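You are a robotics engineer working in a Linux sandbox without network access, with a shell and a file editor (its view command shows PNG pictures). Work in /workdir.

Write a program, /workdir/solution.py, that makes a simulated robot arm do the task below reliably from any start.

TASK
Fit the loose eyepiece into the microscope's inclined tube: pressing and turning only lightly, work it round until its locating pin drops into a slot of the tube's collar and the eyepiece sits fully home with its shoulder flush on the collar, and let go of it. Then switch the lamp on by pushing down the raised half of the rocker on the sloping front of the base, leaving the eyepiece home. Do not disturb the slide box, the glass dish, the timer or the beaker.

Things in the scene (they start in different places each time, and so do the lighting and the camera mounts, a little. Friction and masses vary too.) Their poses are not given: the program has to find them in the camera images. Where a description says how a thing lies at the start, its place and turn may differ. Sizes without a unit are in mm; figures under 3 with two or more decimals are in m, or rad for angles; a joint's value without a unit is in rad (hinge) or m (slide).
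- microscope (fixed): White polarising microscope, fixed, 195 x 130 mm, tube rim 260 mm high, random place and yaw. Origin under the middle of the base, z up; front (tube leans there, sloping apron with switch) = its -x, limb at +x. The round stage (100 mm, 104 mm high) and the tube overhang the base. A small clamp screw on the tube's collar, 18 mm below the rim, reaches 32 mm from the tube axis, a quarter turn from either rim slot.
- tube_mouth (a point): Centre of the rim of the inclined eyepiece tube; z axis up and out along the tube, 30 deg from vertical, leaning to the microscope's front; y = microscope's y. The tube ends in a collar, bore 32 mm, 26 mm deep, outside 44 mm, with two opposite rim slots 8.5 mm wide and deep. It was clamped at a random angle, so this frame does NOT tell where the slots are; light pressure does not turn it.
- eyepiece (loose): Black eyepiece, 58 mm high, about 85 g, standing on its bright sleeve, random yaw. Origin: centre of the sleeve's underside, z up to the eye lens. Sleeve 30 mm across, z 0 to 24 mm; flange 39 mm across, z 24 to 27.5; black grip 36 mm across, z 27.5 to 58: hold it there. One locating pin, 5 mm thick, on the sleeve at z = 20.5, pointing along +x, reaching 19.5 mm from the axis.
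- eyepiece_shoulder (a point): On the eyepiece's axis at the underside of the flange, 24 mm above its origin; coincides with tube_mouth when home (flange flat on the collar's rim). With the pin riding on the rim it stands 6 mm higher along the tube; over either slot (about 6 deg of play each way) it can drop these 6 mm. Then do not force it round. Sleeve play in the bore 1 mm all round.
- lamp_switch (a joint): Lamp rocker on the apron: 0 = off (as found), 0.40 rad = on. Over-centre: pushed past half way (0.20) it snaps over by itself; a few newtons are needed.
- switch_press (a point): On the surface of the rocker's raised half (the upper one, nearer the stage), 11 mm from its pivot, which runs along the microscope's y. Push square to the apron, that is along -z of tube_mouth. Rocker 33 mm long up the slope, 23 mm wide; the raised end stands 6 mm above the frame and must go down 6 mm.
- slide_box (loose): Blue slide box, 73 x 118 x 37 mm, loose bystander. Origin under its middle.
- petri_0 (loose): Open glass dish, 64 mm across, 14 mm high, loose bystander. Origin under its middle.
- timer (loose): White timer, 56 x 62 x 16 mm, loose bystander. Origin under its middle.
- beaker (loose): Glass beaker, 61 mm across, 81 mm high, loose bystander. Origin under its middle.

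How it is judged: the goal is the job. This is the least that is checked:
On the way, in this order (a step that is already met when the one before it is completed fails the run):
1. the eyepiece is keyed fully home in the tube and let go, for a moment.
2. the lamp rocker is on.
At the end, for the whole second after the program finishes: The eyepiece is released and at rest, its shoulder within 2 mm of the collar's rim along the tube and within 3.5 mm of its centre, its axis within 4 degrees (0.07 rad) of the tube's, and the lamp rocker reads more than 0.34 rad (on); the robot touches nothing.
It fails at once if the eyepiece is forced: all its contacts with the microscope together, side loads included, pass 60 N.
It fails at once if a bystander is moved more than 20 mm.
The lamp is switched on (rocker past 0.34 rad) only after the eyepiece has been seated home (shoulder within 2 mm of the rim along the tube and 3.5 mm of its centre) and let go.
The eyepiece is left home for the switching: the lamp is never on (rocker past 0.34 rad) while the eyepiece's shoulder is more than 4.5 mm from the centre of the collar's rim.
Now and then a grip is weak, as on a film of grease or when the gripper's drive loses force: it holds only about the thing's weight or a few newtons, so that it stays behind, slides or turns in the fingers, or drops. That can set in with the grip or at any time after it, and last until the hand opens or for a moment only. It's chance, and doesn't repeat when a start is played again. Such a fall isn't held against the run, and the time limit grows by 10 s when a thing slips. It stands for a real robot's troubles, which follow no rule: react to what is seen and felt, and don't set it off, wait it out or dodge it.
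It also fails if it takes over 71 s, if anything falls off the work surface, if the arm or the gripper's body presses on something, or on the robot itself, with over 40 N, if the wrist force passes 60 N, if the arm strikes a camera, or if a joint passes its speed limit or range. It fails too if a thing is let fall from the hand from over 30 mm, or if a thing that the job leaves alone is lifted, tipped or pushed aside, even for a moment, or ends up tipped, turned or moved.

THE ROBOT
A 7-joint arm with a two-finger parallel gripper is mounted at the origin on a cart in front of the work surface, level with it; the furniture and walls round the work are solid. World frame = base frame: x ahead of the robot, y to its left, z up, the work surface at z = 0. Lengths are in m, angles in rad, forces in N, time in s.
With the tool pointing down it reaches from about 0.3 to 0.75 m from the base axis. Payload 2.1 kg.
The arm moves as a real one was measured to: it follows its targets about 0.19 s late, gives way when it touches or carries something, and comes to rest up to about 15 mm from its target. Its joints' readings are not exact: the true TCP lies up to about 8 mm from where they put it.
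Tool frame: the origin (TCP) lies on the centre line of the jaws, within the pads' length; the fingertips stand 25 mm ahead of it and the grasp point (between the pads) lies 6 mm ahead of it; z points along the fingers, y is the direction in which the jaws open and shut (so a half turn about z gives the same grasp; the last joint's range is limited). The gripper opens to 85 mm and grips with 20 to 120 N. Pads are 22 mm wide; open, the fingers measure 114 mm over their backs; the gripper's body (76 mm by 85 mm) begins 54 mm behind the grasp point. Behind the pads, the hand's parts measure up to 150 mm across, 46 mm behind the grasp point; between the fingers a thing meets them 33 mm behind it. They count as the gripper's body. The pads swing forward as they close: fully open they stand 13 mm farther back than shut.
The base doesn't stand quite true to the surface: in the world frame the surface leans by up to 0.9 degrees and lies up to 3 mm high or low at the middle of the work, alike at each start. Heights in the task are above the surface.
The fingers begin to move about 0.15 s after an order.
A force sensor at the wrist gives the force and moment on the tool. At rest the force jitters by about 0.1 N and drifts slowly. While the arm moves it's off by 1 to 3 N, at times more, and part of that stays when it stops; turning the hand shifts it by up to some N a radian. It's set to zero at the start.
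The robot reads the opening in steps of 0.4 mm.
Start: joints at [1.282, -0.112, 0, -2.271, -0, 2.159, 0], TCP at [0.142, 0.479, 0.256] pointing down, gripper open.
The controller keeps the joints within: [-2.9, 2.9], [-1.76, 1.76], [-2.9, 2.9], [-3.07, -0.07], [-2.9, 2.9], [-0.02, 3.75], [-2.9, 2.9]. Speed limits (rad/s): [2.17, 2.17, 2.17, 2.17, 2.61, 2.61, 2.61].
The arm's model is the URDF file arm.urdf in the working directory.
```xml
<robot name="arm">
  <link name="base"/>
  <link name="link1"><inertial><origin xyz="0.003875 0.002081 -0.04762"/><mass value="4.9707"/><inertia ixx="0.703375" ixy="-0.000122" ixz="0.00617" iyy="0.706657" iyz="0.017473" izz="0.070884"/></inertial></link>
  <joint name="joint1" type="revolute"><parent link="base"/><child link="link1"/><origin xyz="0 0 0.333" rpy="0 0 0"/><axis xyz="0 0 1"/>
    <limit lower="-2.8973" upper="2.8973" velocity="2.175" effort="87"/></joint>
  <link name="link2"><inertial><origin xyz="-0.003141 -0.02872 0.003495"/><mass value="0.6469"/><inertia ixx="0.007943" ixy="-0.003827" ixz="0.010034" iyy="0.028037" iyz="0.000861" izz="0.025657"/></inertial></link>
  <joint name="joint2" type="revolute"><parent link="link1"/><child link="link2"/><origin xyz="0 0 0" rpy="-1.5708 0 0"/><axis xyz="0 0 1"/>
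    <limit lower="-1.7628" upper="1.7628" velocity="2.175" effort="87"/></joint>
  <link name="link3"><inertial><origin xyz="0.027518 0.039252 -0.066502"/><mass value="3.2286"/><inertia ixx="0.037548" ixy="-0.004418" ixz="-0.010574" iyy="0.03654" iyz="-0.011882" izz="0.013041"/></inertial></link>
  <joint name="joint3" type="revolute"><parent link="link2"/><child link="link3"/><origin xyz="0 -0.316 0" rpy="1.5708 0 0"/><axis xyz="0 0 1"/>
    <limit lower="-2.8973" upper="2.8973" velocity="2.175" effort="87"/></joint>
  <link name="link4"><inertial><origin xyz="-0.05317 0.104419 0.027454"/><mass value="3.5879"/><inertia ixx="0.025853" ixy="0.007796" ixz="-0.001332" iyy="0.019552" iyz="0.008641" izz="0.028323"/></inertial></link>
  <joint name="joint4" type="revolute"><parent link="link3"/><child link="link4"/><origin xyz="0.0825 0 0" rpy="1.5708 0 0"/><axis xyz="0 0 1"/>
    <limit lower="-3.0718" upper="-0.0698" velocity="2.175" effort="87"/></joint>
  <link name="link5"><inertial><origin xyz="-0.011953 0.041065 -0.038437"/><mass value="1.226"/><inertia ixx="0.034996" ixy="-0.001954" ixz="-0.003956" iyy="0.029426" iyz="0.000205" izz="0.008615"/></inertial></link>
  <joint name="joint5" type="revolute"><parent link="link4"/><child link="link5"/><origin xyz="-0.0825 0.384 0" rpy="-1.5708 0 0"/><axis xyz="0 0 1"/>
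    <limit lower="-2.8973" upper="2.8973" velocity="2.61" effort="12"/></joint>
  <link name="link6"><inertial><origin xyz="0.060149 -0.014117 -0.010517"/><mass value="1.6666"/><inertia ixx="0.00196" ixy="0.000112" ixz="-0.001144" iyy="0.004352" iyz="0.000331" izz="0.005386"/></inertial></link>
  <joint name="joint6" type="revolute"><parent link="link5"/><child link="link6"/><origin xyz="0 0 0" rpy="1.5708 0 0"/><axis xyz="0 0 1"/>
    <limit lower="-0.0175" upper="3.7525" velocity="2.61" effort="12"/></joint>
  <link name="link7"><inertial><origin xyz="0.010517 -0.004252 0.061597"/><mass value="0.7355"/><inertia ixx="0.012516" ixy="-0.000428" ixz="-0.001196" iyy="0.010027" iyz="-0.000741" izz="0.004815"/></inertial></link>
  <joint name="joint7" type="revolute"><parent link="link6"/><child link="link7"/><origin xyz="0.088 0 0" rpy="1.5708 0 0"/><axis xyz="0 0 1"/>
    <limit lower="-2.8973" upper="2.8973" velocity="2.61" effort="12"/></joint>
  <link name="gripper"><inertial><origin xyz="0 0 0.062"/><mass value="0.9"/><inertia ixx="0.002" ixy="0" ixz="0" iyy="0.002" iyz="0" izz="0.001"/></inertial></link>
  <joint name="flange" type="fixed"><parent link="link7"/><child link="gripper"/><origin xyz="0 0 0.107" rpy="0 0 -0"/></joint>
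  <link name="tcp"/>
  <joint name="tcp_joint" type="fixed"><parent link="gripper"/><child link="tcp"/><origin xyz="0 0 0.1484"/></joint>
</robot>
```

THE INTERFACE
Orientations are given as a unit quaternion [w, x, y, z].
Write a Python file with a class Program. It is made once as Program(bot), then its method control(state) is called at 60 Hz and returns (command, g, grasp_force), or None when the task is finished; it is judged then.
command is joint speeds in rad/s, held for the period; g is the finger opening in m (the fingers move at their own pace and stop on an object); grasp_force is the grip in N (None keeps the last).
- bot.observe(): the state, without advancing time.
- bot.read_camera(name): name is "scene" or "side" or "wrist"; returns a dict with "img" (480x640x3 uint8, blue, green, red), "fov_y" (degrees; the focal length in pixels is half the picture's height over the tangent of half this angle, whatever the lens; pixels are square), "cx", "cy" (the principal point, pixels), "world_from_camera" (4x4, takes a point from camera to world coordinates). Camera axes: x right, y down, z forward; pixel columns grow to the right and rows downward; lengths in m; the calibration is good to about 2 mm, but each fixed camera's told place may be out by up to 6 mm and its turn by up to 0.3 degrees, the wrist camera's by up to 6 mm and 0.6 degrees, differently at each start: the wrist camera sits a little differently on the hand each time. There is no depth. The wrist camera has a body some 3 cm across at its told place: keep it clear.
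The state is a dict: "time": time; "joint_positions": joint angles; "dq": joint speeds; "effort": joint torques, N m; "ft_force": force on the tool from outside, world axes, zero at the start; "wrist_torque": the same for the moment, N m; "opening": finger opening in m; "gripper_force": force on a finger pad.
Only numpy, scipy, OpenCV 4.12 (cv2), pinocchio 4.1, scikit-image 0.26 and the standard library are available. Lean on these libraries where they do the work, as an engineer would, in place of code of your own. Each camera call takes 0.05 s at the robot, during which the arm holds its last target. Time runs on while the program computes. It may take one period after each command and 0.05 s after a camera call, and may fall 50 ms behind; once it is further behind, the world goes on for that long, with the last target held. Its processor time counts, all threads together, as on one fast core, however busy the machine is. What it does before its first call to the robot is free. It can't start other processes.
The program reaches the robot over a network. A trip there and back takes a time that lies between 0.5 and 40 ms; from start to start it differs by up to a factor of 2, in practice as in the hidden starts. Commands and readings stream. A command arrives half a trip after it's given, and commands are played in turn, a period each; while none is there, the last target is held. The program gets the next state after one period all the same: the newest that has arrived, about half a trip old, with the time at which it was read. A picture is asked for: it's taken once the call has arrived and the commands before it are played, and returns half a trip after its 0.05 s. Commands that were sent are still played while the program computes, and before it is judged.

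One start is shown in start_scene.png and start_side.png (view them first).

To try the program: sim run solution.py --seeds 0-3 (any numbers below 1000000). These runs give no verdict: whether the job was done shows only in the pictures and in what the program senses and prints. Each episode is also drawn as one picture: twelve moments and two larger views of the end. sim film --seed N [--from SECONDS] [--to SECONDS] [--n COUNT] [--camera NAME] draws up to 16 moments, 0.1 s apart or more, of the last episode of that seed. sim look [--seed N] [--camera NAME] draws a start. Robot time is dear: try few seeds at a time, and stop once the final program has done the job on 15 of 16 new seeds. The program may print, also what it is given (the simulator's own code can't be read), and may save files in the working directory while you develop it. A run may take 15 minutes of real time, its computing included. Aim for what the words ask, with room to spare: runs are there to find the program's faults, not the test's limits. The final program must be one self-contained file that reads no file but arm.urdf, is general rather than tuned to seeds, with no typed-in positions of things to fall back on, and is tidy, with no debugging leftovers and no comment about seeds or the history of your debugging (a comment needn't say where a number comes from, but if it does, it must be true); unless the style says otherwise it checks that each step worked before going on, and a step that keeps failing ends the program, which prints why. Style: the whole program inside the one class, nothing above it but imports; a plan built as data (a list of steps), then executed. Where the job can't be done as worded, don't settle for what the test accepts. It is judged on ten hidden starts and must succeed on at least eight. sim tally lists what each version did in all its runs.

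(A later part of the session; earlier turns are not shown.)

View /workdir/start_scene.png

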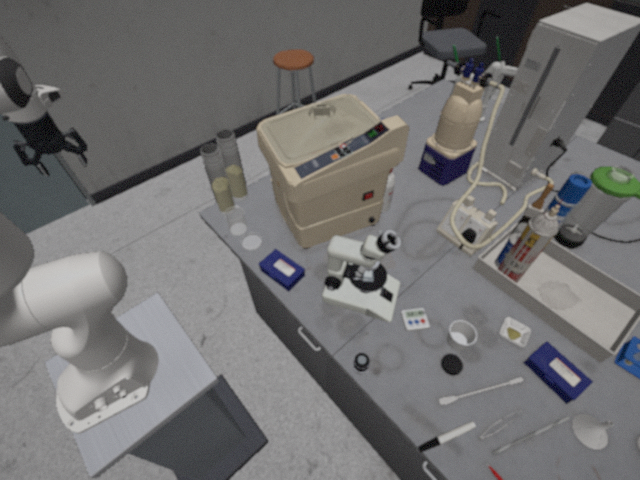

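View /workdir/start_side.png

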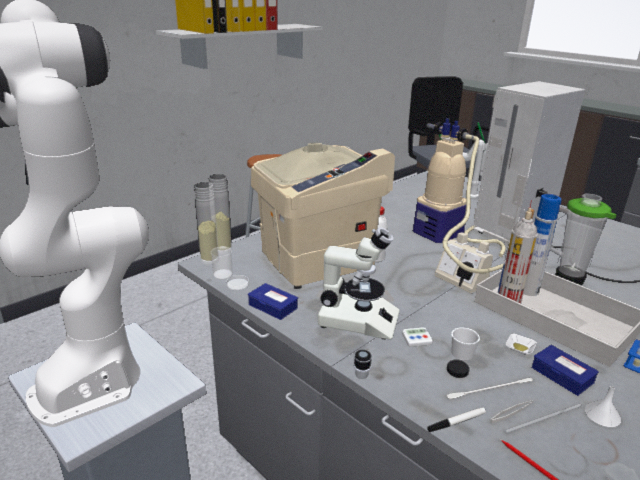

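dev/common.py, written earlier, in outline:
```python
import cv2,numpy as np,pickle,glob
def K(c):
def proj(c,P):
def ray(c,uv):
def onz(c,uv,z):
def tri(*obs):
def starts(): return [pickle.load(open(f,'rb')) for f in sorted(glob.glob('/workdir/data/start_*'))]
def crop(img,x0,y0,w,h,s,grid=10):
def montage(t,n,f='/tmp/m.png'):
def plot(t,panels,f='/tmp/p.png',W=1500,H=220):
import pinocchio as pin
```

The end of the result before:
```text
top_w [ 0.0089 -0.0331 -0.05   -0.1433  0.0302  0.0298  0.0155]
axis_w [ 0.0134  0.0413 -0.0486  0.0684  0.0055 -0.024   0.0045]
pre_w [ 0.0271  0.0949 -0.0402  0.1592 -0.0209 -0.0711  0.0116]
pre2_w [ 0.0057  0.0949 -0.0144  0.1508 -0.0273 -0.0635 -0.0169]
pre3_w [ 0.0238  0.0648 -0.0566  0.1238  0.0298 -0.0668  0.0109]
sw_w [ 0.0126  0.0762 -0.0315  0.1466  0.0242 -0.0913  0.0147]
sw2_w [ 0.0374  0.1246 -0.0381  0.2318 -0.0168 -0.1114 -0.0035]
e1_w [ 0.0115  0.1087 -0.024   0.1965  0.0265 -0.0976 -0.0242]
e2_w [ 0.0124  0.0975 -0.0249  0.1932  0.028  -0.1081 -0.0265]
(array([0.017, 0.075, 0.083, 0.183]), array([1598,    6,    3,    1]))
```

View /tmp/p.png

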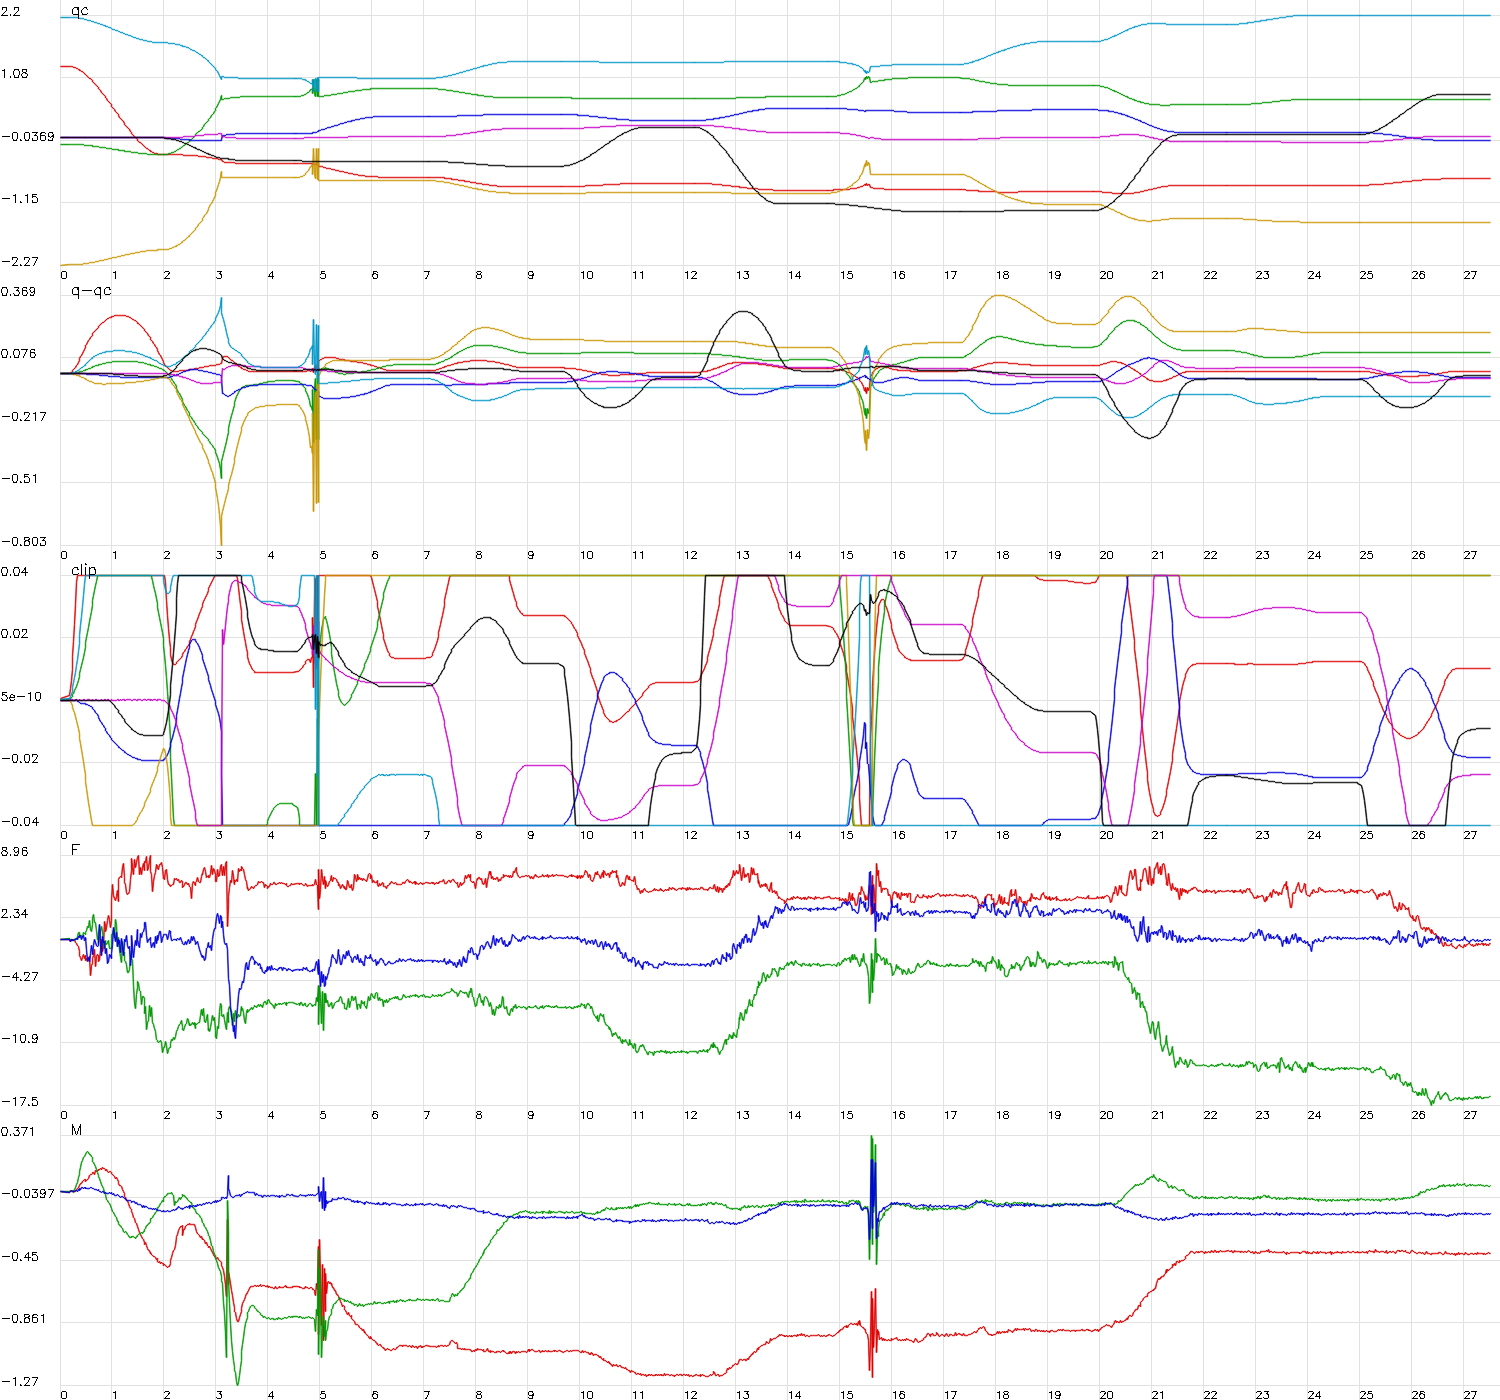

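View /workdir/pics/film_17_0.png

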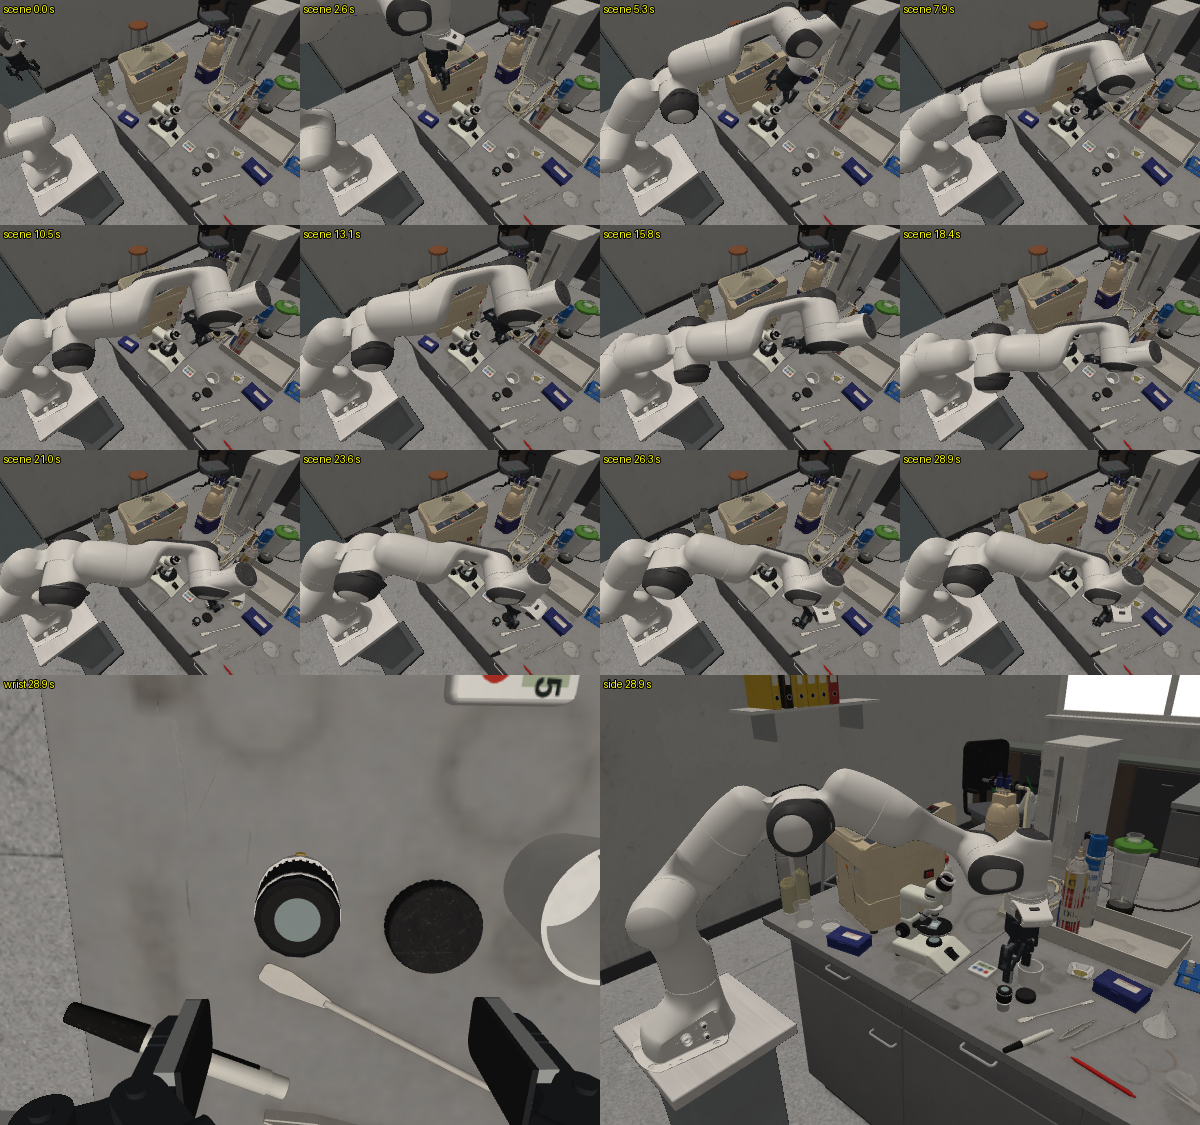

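```bash
cd /workdir/dev; python3 -c "
from common import *
D=starts()
t=[]
for x in D[:4]:
  im=x['wrist']['img'];im=(255*(im/255.)**.6).astype(np.uint8)
  t+=[crop(im,130,310,120,170,4),crop(im,480,310,120,170,4)]
montage(t,4)
P=pickle.load(open('../data/ex1.pkl','rb'))['pics'][3:]
G=lambda im:(255*(im/255.)**.7).astype(np.uint8)
montage([crop(G(P[2]['img']),310,190,150,150,4),crop(G(P[3]['img']),305,170,150,150,4),crop(G(P[4]['img']),280,200,150,150,4),crop(G(P[6]['img']),320,200,150,150,4),crop(G(P[8]['img']),280,160,150,150,4),crop(G(P[9]['img']),240,165,150,150,4)],3,'/tmp/m2.png')
"
```

View /tmp/m.png

View /tmp/m2.png

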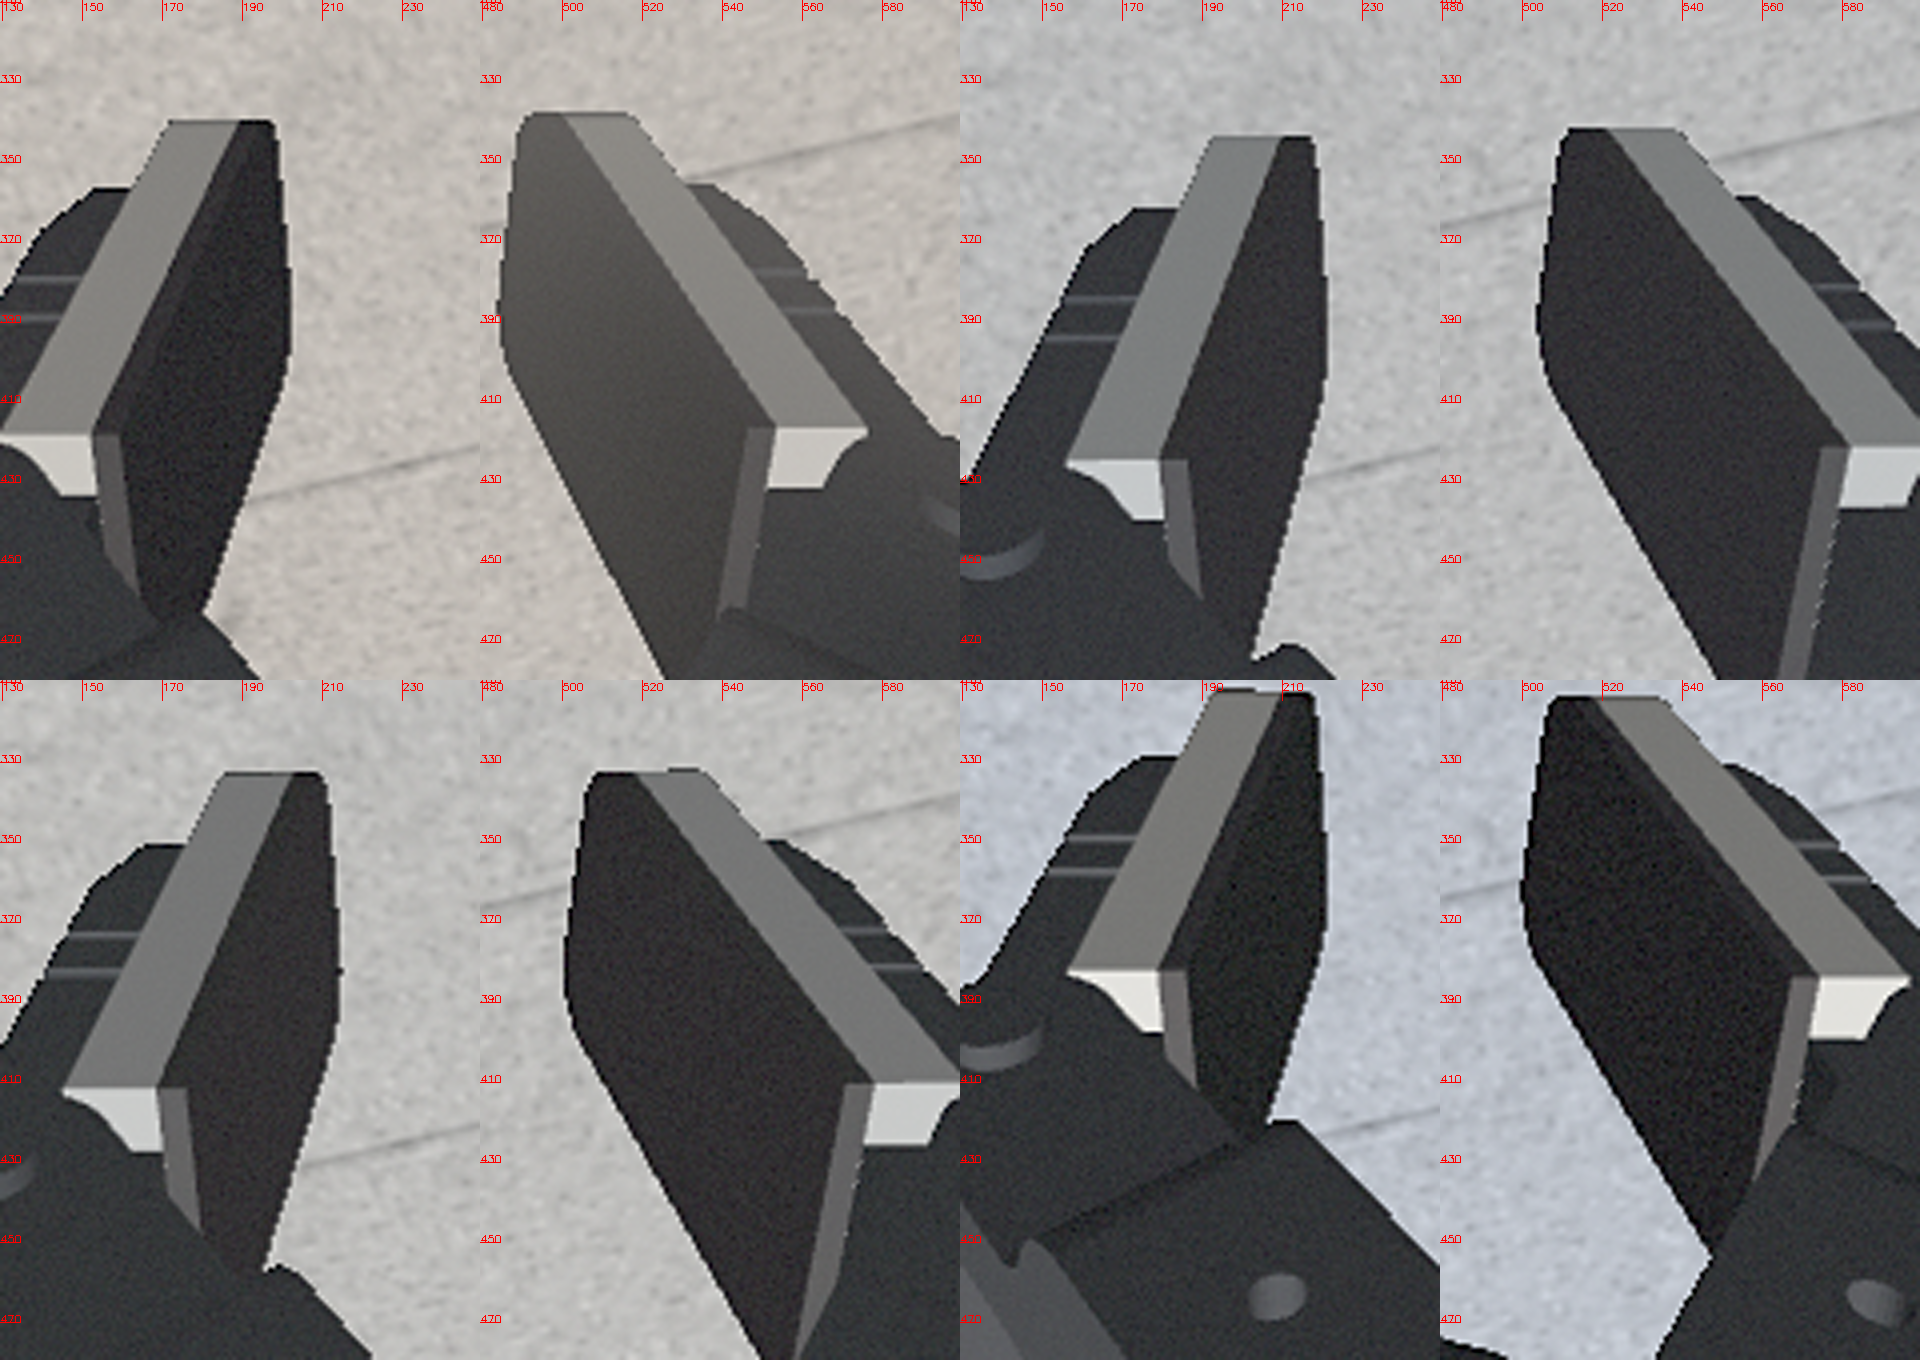

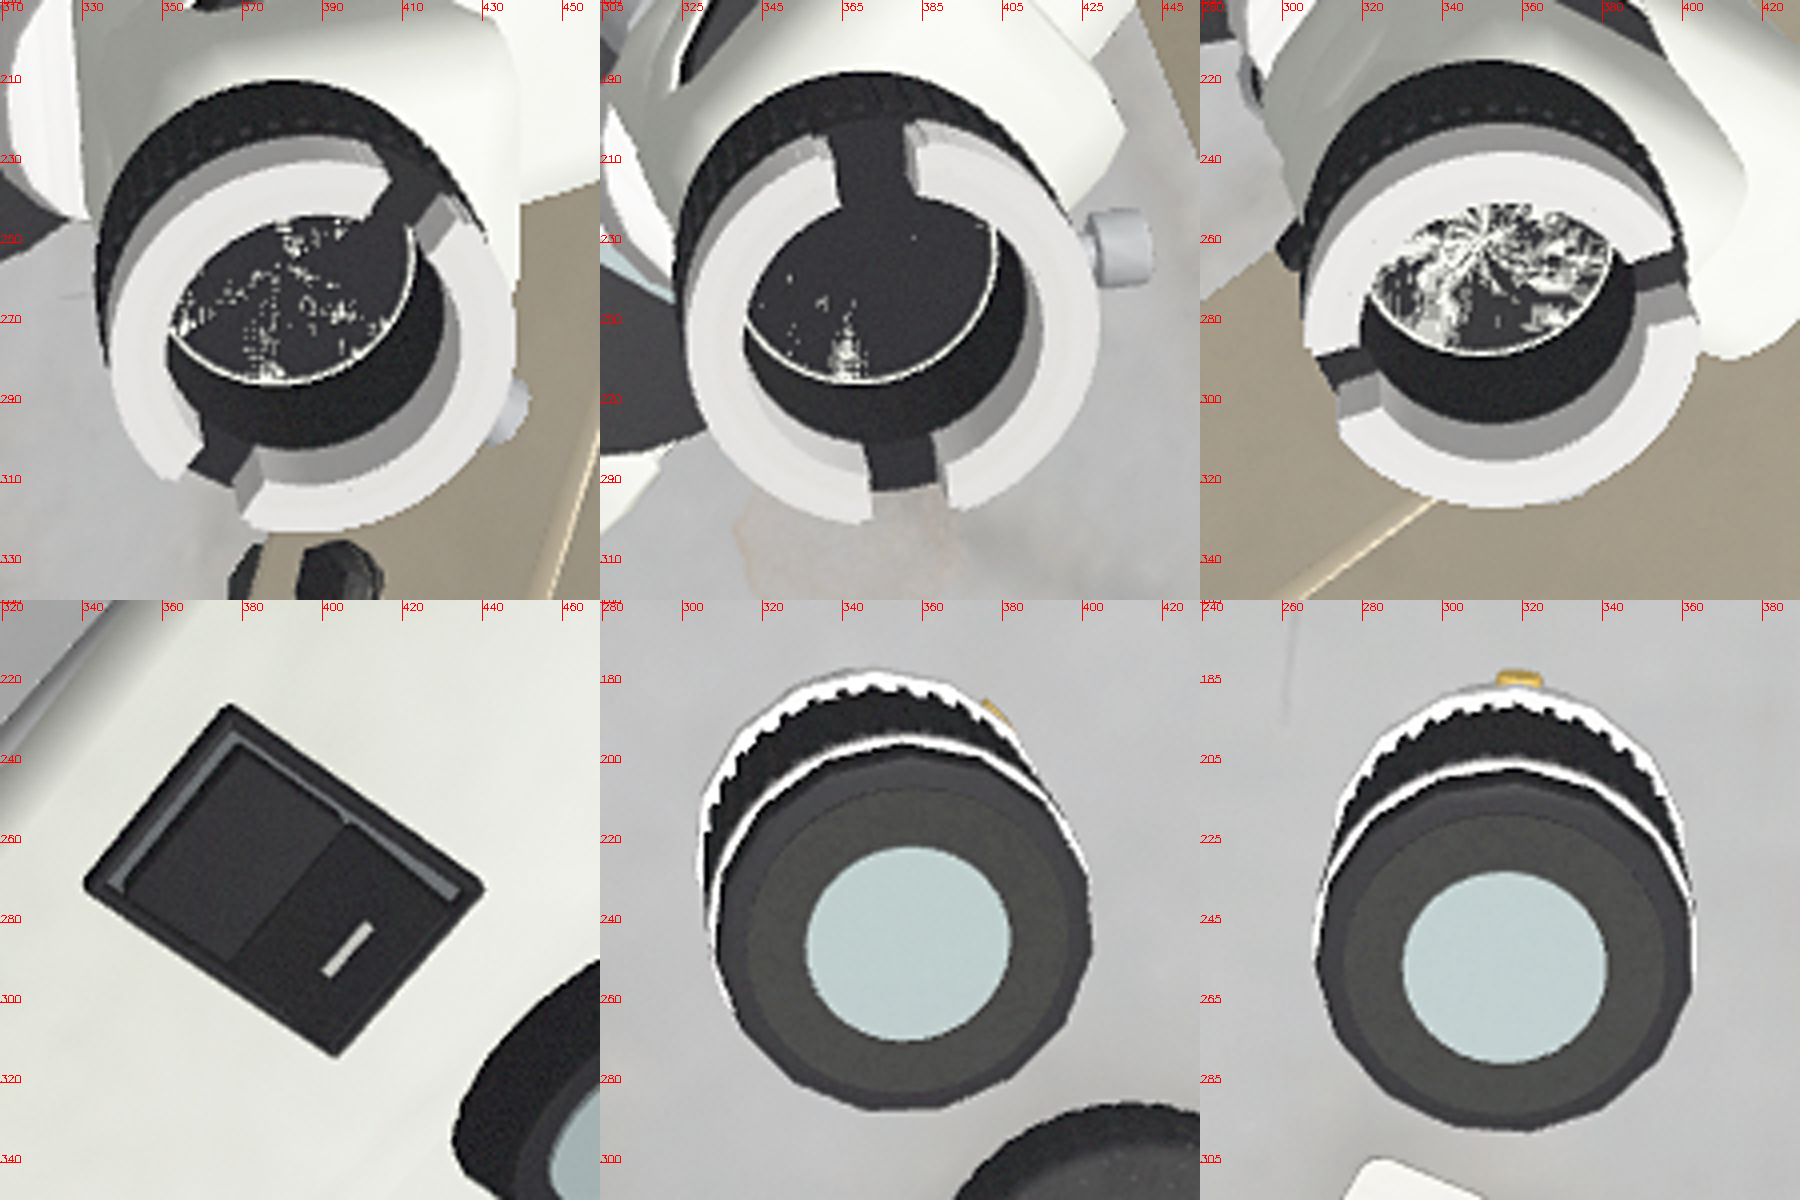

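```bash
cd /workdir/dev; cat > vis.py <<'E'
from common import *
from scipy.optimize import least_squares
def se3(x):
    T=np.eye(4);T[:3,:3]=pin.exp3(np.array(x[3:6],float));T[:3,3]=x[:3];return T
def pj(Km,C,P):
    p=(P@C[:3,:3].T+C[:3,3])@Km.T;return p[...,:2]/p[...,2:]
def samp(g,uv):
    sh=uv.shape[:-1];m=uv.reshape(-1,sh[-1],2).astype(np.float32)
    return cv2.remap(g,m,None,cv2.INTER_LINEAR,borderMode=cv2.BORDER_REPLICATE).reshape(sh)
def line(a,b,n):
    a,b=np.array(a,float)*1e-3,np.array(b,float)*1e-3;return np.c_[np.linspace(a,b,n),np.tile((b-a)/np.linalg.norm(b-a),(n,1))]
def gray(img): return cv2.GaussianBlur(np.sqrt(cv2.cvtColor(img,cv2.COLOR_BGR2GRAY).astype(np.float32)/255),(0,0),.7)
def normals(Km,C,E):
    uv=pj(Km,C,E[:,:3]);t=pj(Km,C,E[:,:3]+1e-4*E[:,3:])-uv;t/=np.linalg.norm(t,axis=1)[:,None]
    return uv,np.c_[t[:,1],-t[:,0]]
def find(g,Km,C,E,r):
    uv,n=normals(Km,C,E);s=np.arange(-r-1,r+1.01,.5)
    pr=samp(g,uv[:,None]+s[None,:,None]*n[:,None]);gr=pr[:,2:]-pr[:,:-2]
    k=1+gr[:,1:-1].argmax(1);i=np.arange(len(k));a,b,c=gr[i,k-1],gr[i,k],gr[i,k+1]
    off=s[k+1]+.25*np.clip((a-c)/(a-2*b+c-1e-9),-1,1)
    return uv,n,off,(b>.02)&(b>=a)&(b>=c)
def fit(g,Km,place,E,sig,x=None,reach=(5,3,2)):
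    sig=np.array(sig,float);x=np.zeros(len(sig)) if x is None else x
    for r in reach:
        uv,n,off,ok=find(g,Km,place(x),E,r);tg=uv+n*off[:,None]
        f=lambda x:np.r_[((pj(Km,place(x),E[:,:3])-tg)*n).sum(1)[ok],.5*x/sig]
        x=least_squares(f,x,x_scale=sig,loss='cauchy',f_scale=r/4,max_nfev=15).x
    res=f(x)[:ok.sum()]
    return x,(abs(res)<1).sum()/len(E),np.median(abs(res))
def coarse(g,Km,C,E,shifts,d):
    uv,n=normals(Km,C,E);p=(E[:,:3]@C[:3,:3].T+C[:3,3])[None]+shifts[:,None];p=p@Km.T;uv=p[...,:2]/p[...,2:]
    sc=np.clip(samp(g,uv+d*n)-samp(g,uv-d*n),-.2,.2).mean(1);return shifts[sc.argmax()],sc.max()
def grid(*ax): return np.stack(np.meshgrid(*ax,indexing='ij'),-1).reshape(-1,len(ax))
def draw(img,Km,C,E,box=None,s=4):
    uv,n=normals(Km,C,E)
    if box is None: c=(uv.min(0)+uv.max(0))/2;box=(int(np.clip(c[0]-75,0,490)),int(np.clip(c[1]-75,0,330)),150,150)
    im=crop((255*(img/255.)**.7).astype(np.uint8),*box,s)
    for p,m in zip((uv-box[:2]+.5)*s-.5,n):
        cv2.line(im,tuple(np.round(p).astype(int)),tuple(np.round(p+m*6).astype(int)),(0,200,0));cv2.circle(im,tuple(np.round(p).astype(int)),1,(0,0,255),-1)
    return im
def fingers(y0=42.7,zt=12,w=11,sil=1.3,L=37.5):
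    E=np.vstack([line((-w,y0+6.5,zt),(-w,y0+1.5,zt),8),line((-7,y0,zt),(7,y0,zt),12),line((w,y0,zt-5),(w,y0,zt-20),10),
       line((-w,y0+sil,zt-3),(-w,y0+sil,zt-L+3),10),line((-w,y0+2,zt-L),(-w,y0+6,zt-L),6)])
    return np.vstack([E,E*[1,-1,1,-1,1,-1]])
E
cat > t1.py <<'E'
from vis import *
D=starts();out=[];X=[]
for x in D:
    c=x['wrist'];H=np.linalg.inv(fk(x['state']['joint_positions']))@c['world_from_camera'];C=np.linalg.inv(H)
    g=gray(c['img']);Km=K(c);E=fingers();a=np.arange(-9,9.1,.75)*1e-3
    sh,sc=coarse(g,Km,C,E,grid(a,a,[-.006,-.003,0,.003,.006]),2.5)
    pl=lambda x:se3(x)@C
    p,q,r=fit(g,Km,pl,E,[.004]*3+[.005]*3,np.r_[sh,0,0,0]);X.append(p)
    print(sh*1e3,round(sc,2),p*1e3,q,r, np.round(find(g,Km,pl(p),E,3)[2][[3,10,18,21,28,31,38,43]],1))
    out.append(draw(c['img'],Km,pl(p),E,(120,300,500,180),2))
print(np.mean(X,0)*1e3,np.std(X,0)*1e3)
montage(out[:8],2)
E
python3 t1.py
```

View /tmp/m.png

```text
[-3.75  5.25  0.  ] 0.11 [ -4.0043  -8.2456   4.2308 -96.701   -1.7786  -6.0707] 0.4673913043478261 0.27095738926172014 [-0.  -0.  -0.  -2.6 -1.3 -0.7  2.1 -0.9]
[2.25 6.   0.  ] 0.11 [  1.5201  -1.3257   2.07   -55.5673  -0.0677  -6.4487] 0.5760869565217391 0.1897756866651665 [-0.  -0.  -0.1 -1.8 -0.6  1.5  2.   0.1]
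[0.   3.75 0.  ] 0.1 [-5.4523  2.9734 -1.0919 -2.4752 33.2056 -5.9787] 0.4891304347826087 0.2514607830512916 [-0.1  0.3 -0.4 -1.2  0.2  0.5  3.1  1.1]
[ 1.5  -2.25  3.  ] 0.11 [  1.3107  -9.0652   3.8626 -50.1807   1.2904   3.6373] 0.5543478260869565 0.24791253990383919 [-0.1 -0.  -0.  -1.7 -1.1 -0.8  1.3  0.1]
[0.75 6.75 3.  ] 0.11 [  0.4801   4.9334   2.5855  -9.9439   0.5396 -10.2698] 0.5217391304347826 0.1358670307255076 [ 0.   0.3 -0.1 -3.  -3.2 -0.9 -1.  -2.7]
[0.   0.75 6.  ] 0.1 [ -7.5913   0.6383   5.6299   0.7166  44.9431 -13.3155] 0.5217391304347826 0.2614829662333824 [-0.1  0.9 -0.  -1.7 -0.   0.7 -1.7  0.2]
[ 2.25  3.75 -3.  ] 0.11 [  1.8446  -3.4396  -1.4628 -53.7674  -1.1974  -3.4717] 0.5652173913043478 0.18440102416080312 [ 0.1  0.1  0.2 -1.8 -1.5 -0.9  1.5  0.1]
[-1.5   2.25  0.  ] 0.1 [-1.7049  0.9196 -1.3691 -2.8402 -0.461  -4.1034] 0.6195652173913043 0.08328926630329621 [-2.4  0.3 -0.1  0.  -0.1  2.4  1.5  0. ]
[-2.25  4.5   0.  ] 0.11 [ -2.3651  -3.1484   1.7999 -54.549    3.2852   5.8519] 0.5869565217391305 0.131810583695779 [-0.1 -0.1 -0.  -2.  -1.5  0.2  1.2  0. ]
[ 2.25  3.   -3.  ] 0.11 [  1.5186  -3.3162   1.1382 -47.527    5.3539  -0.926 ] 0.5543478260869565 0.06804445115876626 [-0.   0.3  0.4 -2.3 -1.7 -1.   0.7  0.1]
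[-3.75  5.25  3.  ] 0.1 [ -4.9821  -1.66     6.3293 -49.8244   5.5148  -7.1255] 0.5652173913043478 0.12663002737664525 [-0.1  0.4  0.  -2.4 -1.3 -0.5  2.2 -0. ]
[1.5  6.75 3.  ] 0.11 [ -0.5761   4.1971   4.3706 -18.4702  14.7167   1.1446] 0.4891304347826087 0.2574212454270115 [-0.1  0.9 -0.2 -1.9 -1.5  0.4  0.2 -2.8]
[-0.75  2.25 -3.  ] 0.1 [-8.565   2.587  -2.6182  2.5232 48.1252 -8.565 ] 0.5 0.19298217768698145 [-0.1  0.8 -0.5 -1.6  0.1  1.8 -2.4  1.7]
[ 3.    3.75 -3.  ] 0.11 [   2.0177  -15.1539    4.2336 -133.3334    7.2411    2.3482] 0.5543478260869565 0.3516210598828196 [-0.  -0.5  0.4 -1.9  0.1 -0.6 -0.7 -2.8]
[-5.25  2.25 -3.  ] 0.11 [ -5.5111  -5.2912  -0.9797 -57.8938   0.0441  -0.3045] 0.5652173913043478 0.15340520239900962 [ 0.   0.   0.8 -2.  -1.  -0.9  0.7  0.1]
[1.5  5.25 0.  ] 0.11 [   1.5038  -14.5068    7.0643 -144.0087   -0.803    -0.1564] 0.532608695652174 0.34270801703104903 [-0.  -0.5  0.4 -2.   0.1 -0.5 -2.3 -0.9]
[ -1.9098  -3.0565   2.2371 -48.3652   9.997   -3.3596] [ 3.5242  5.9412  2.9576 43.6369 16.1744  5.1518]
```

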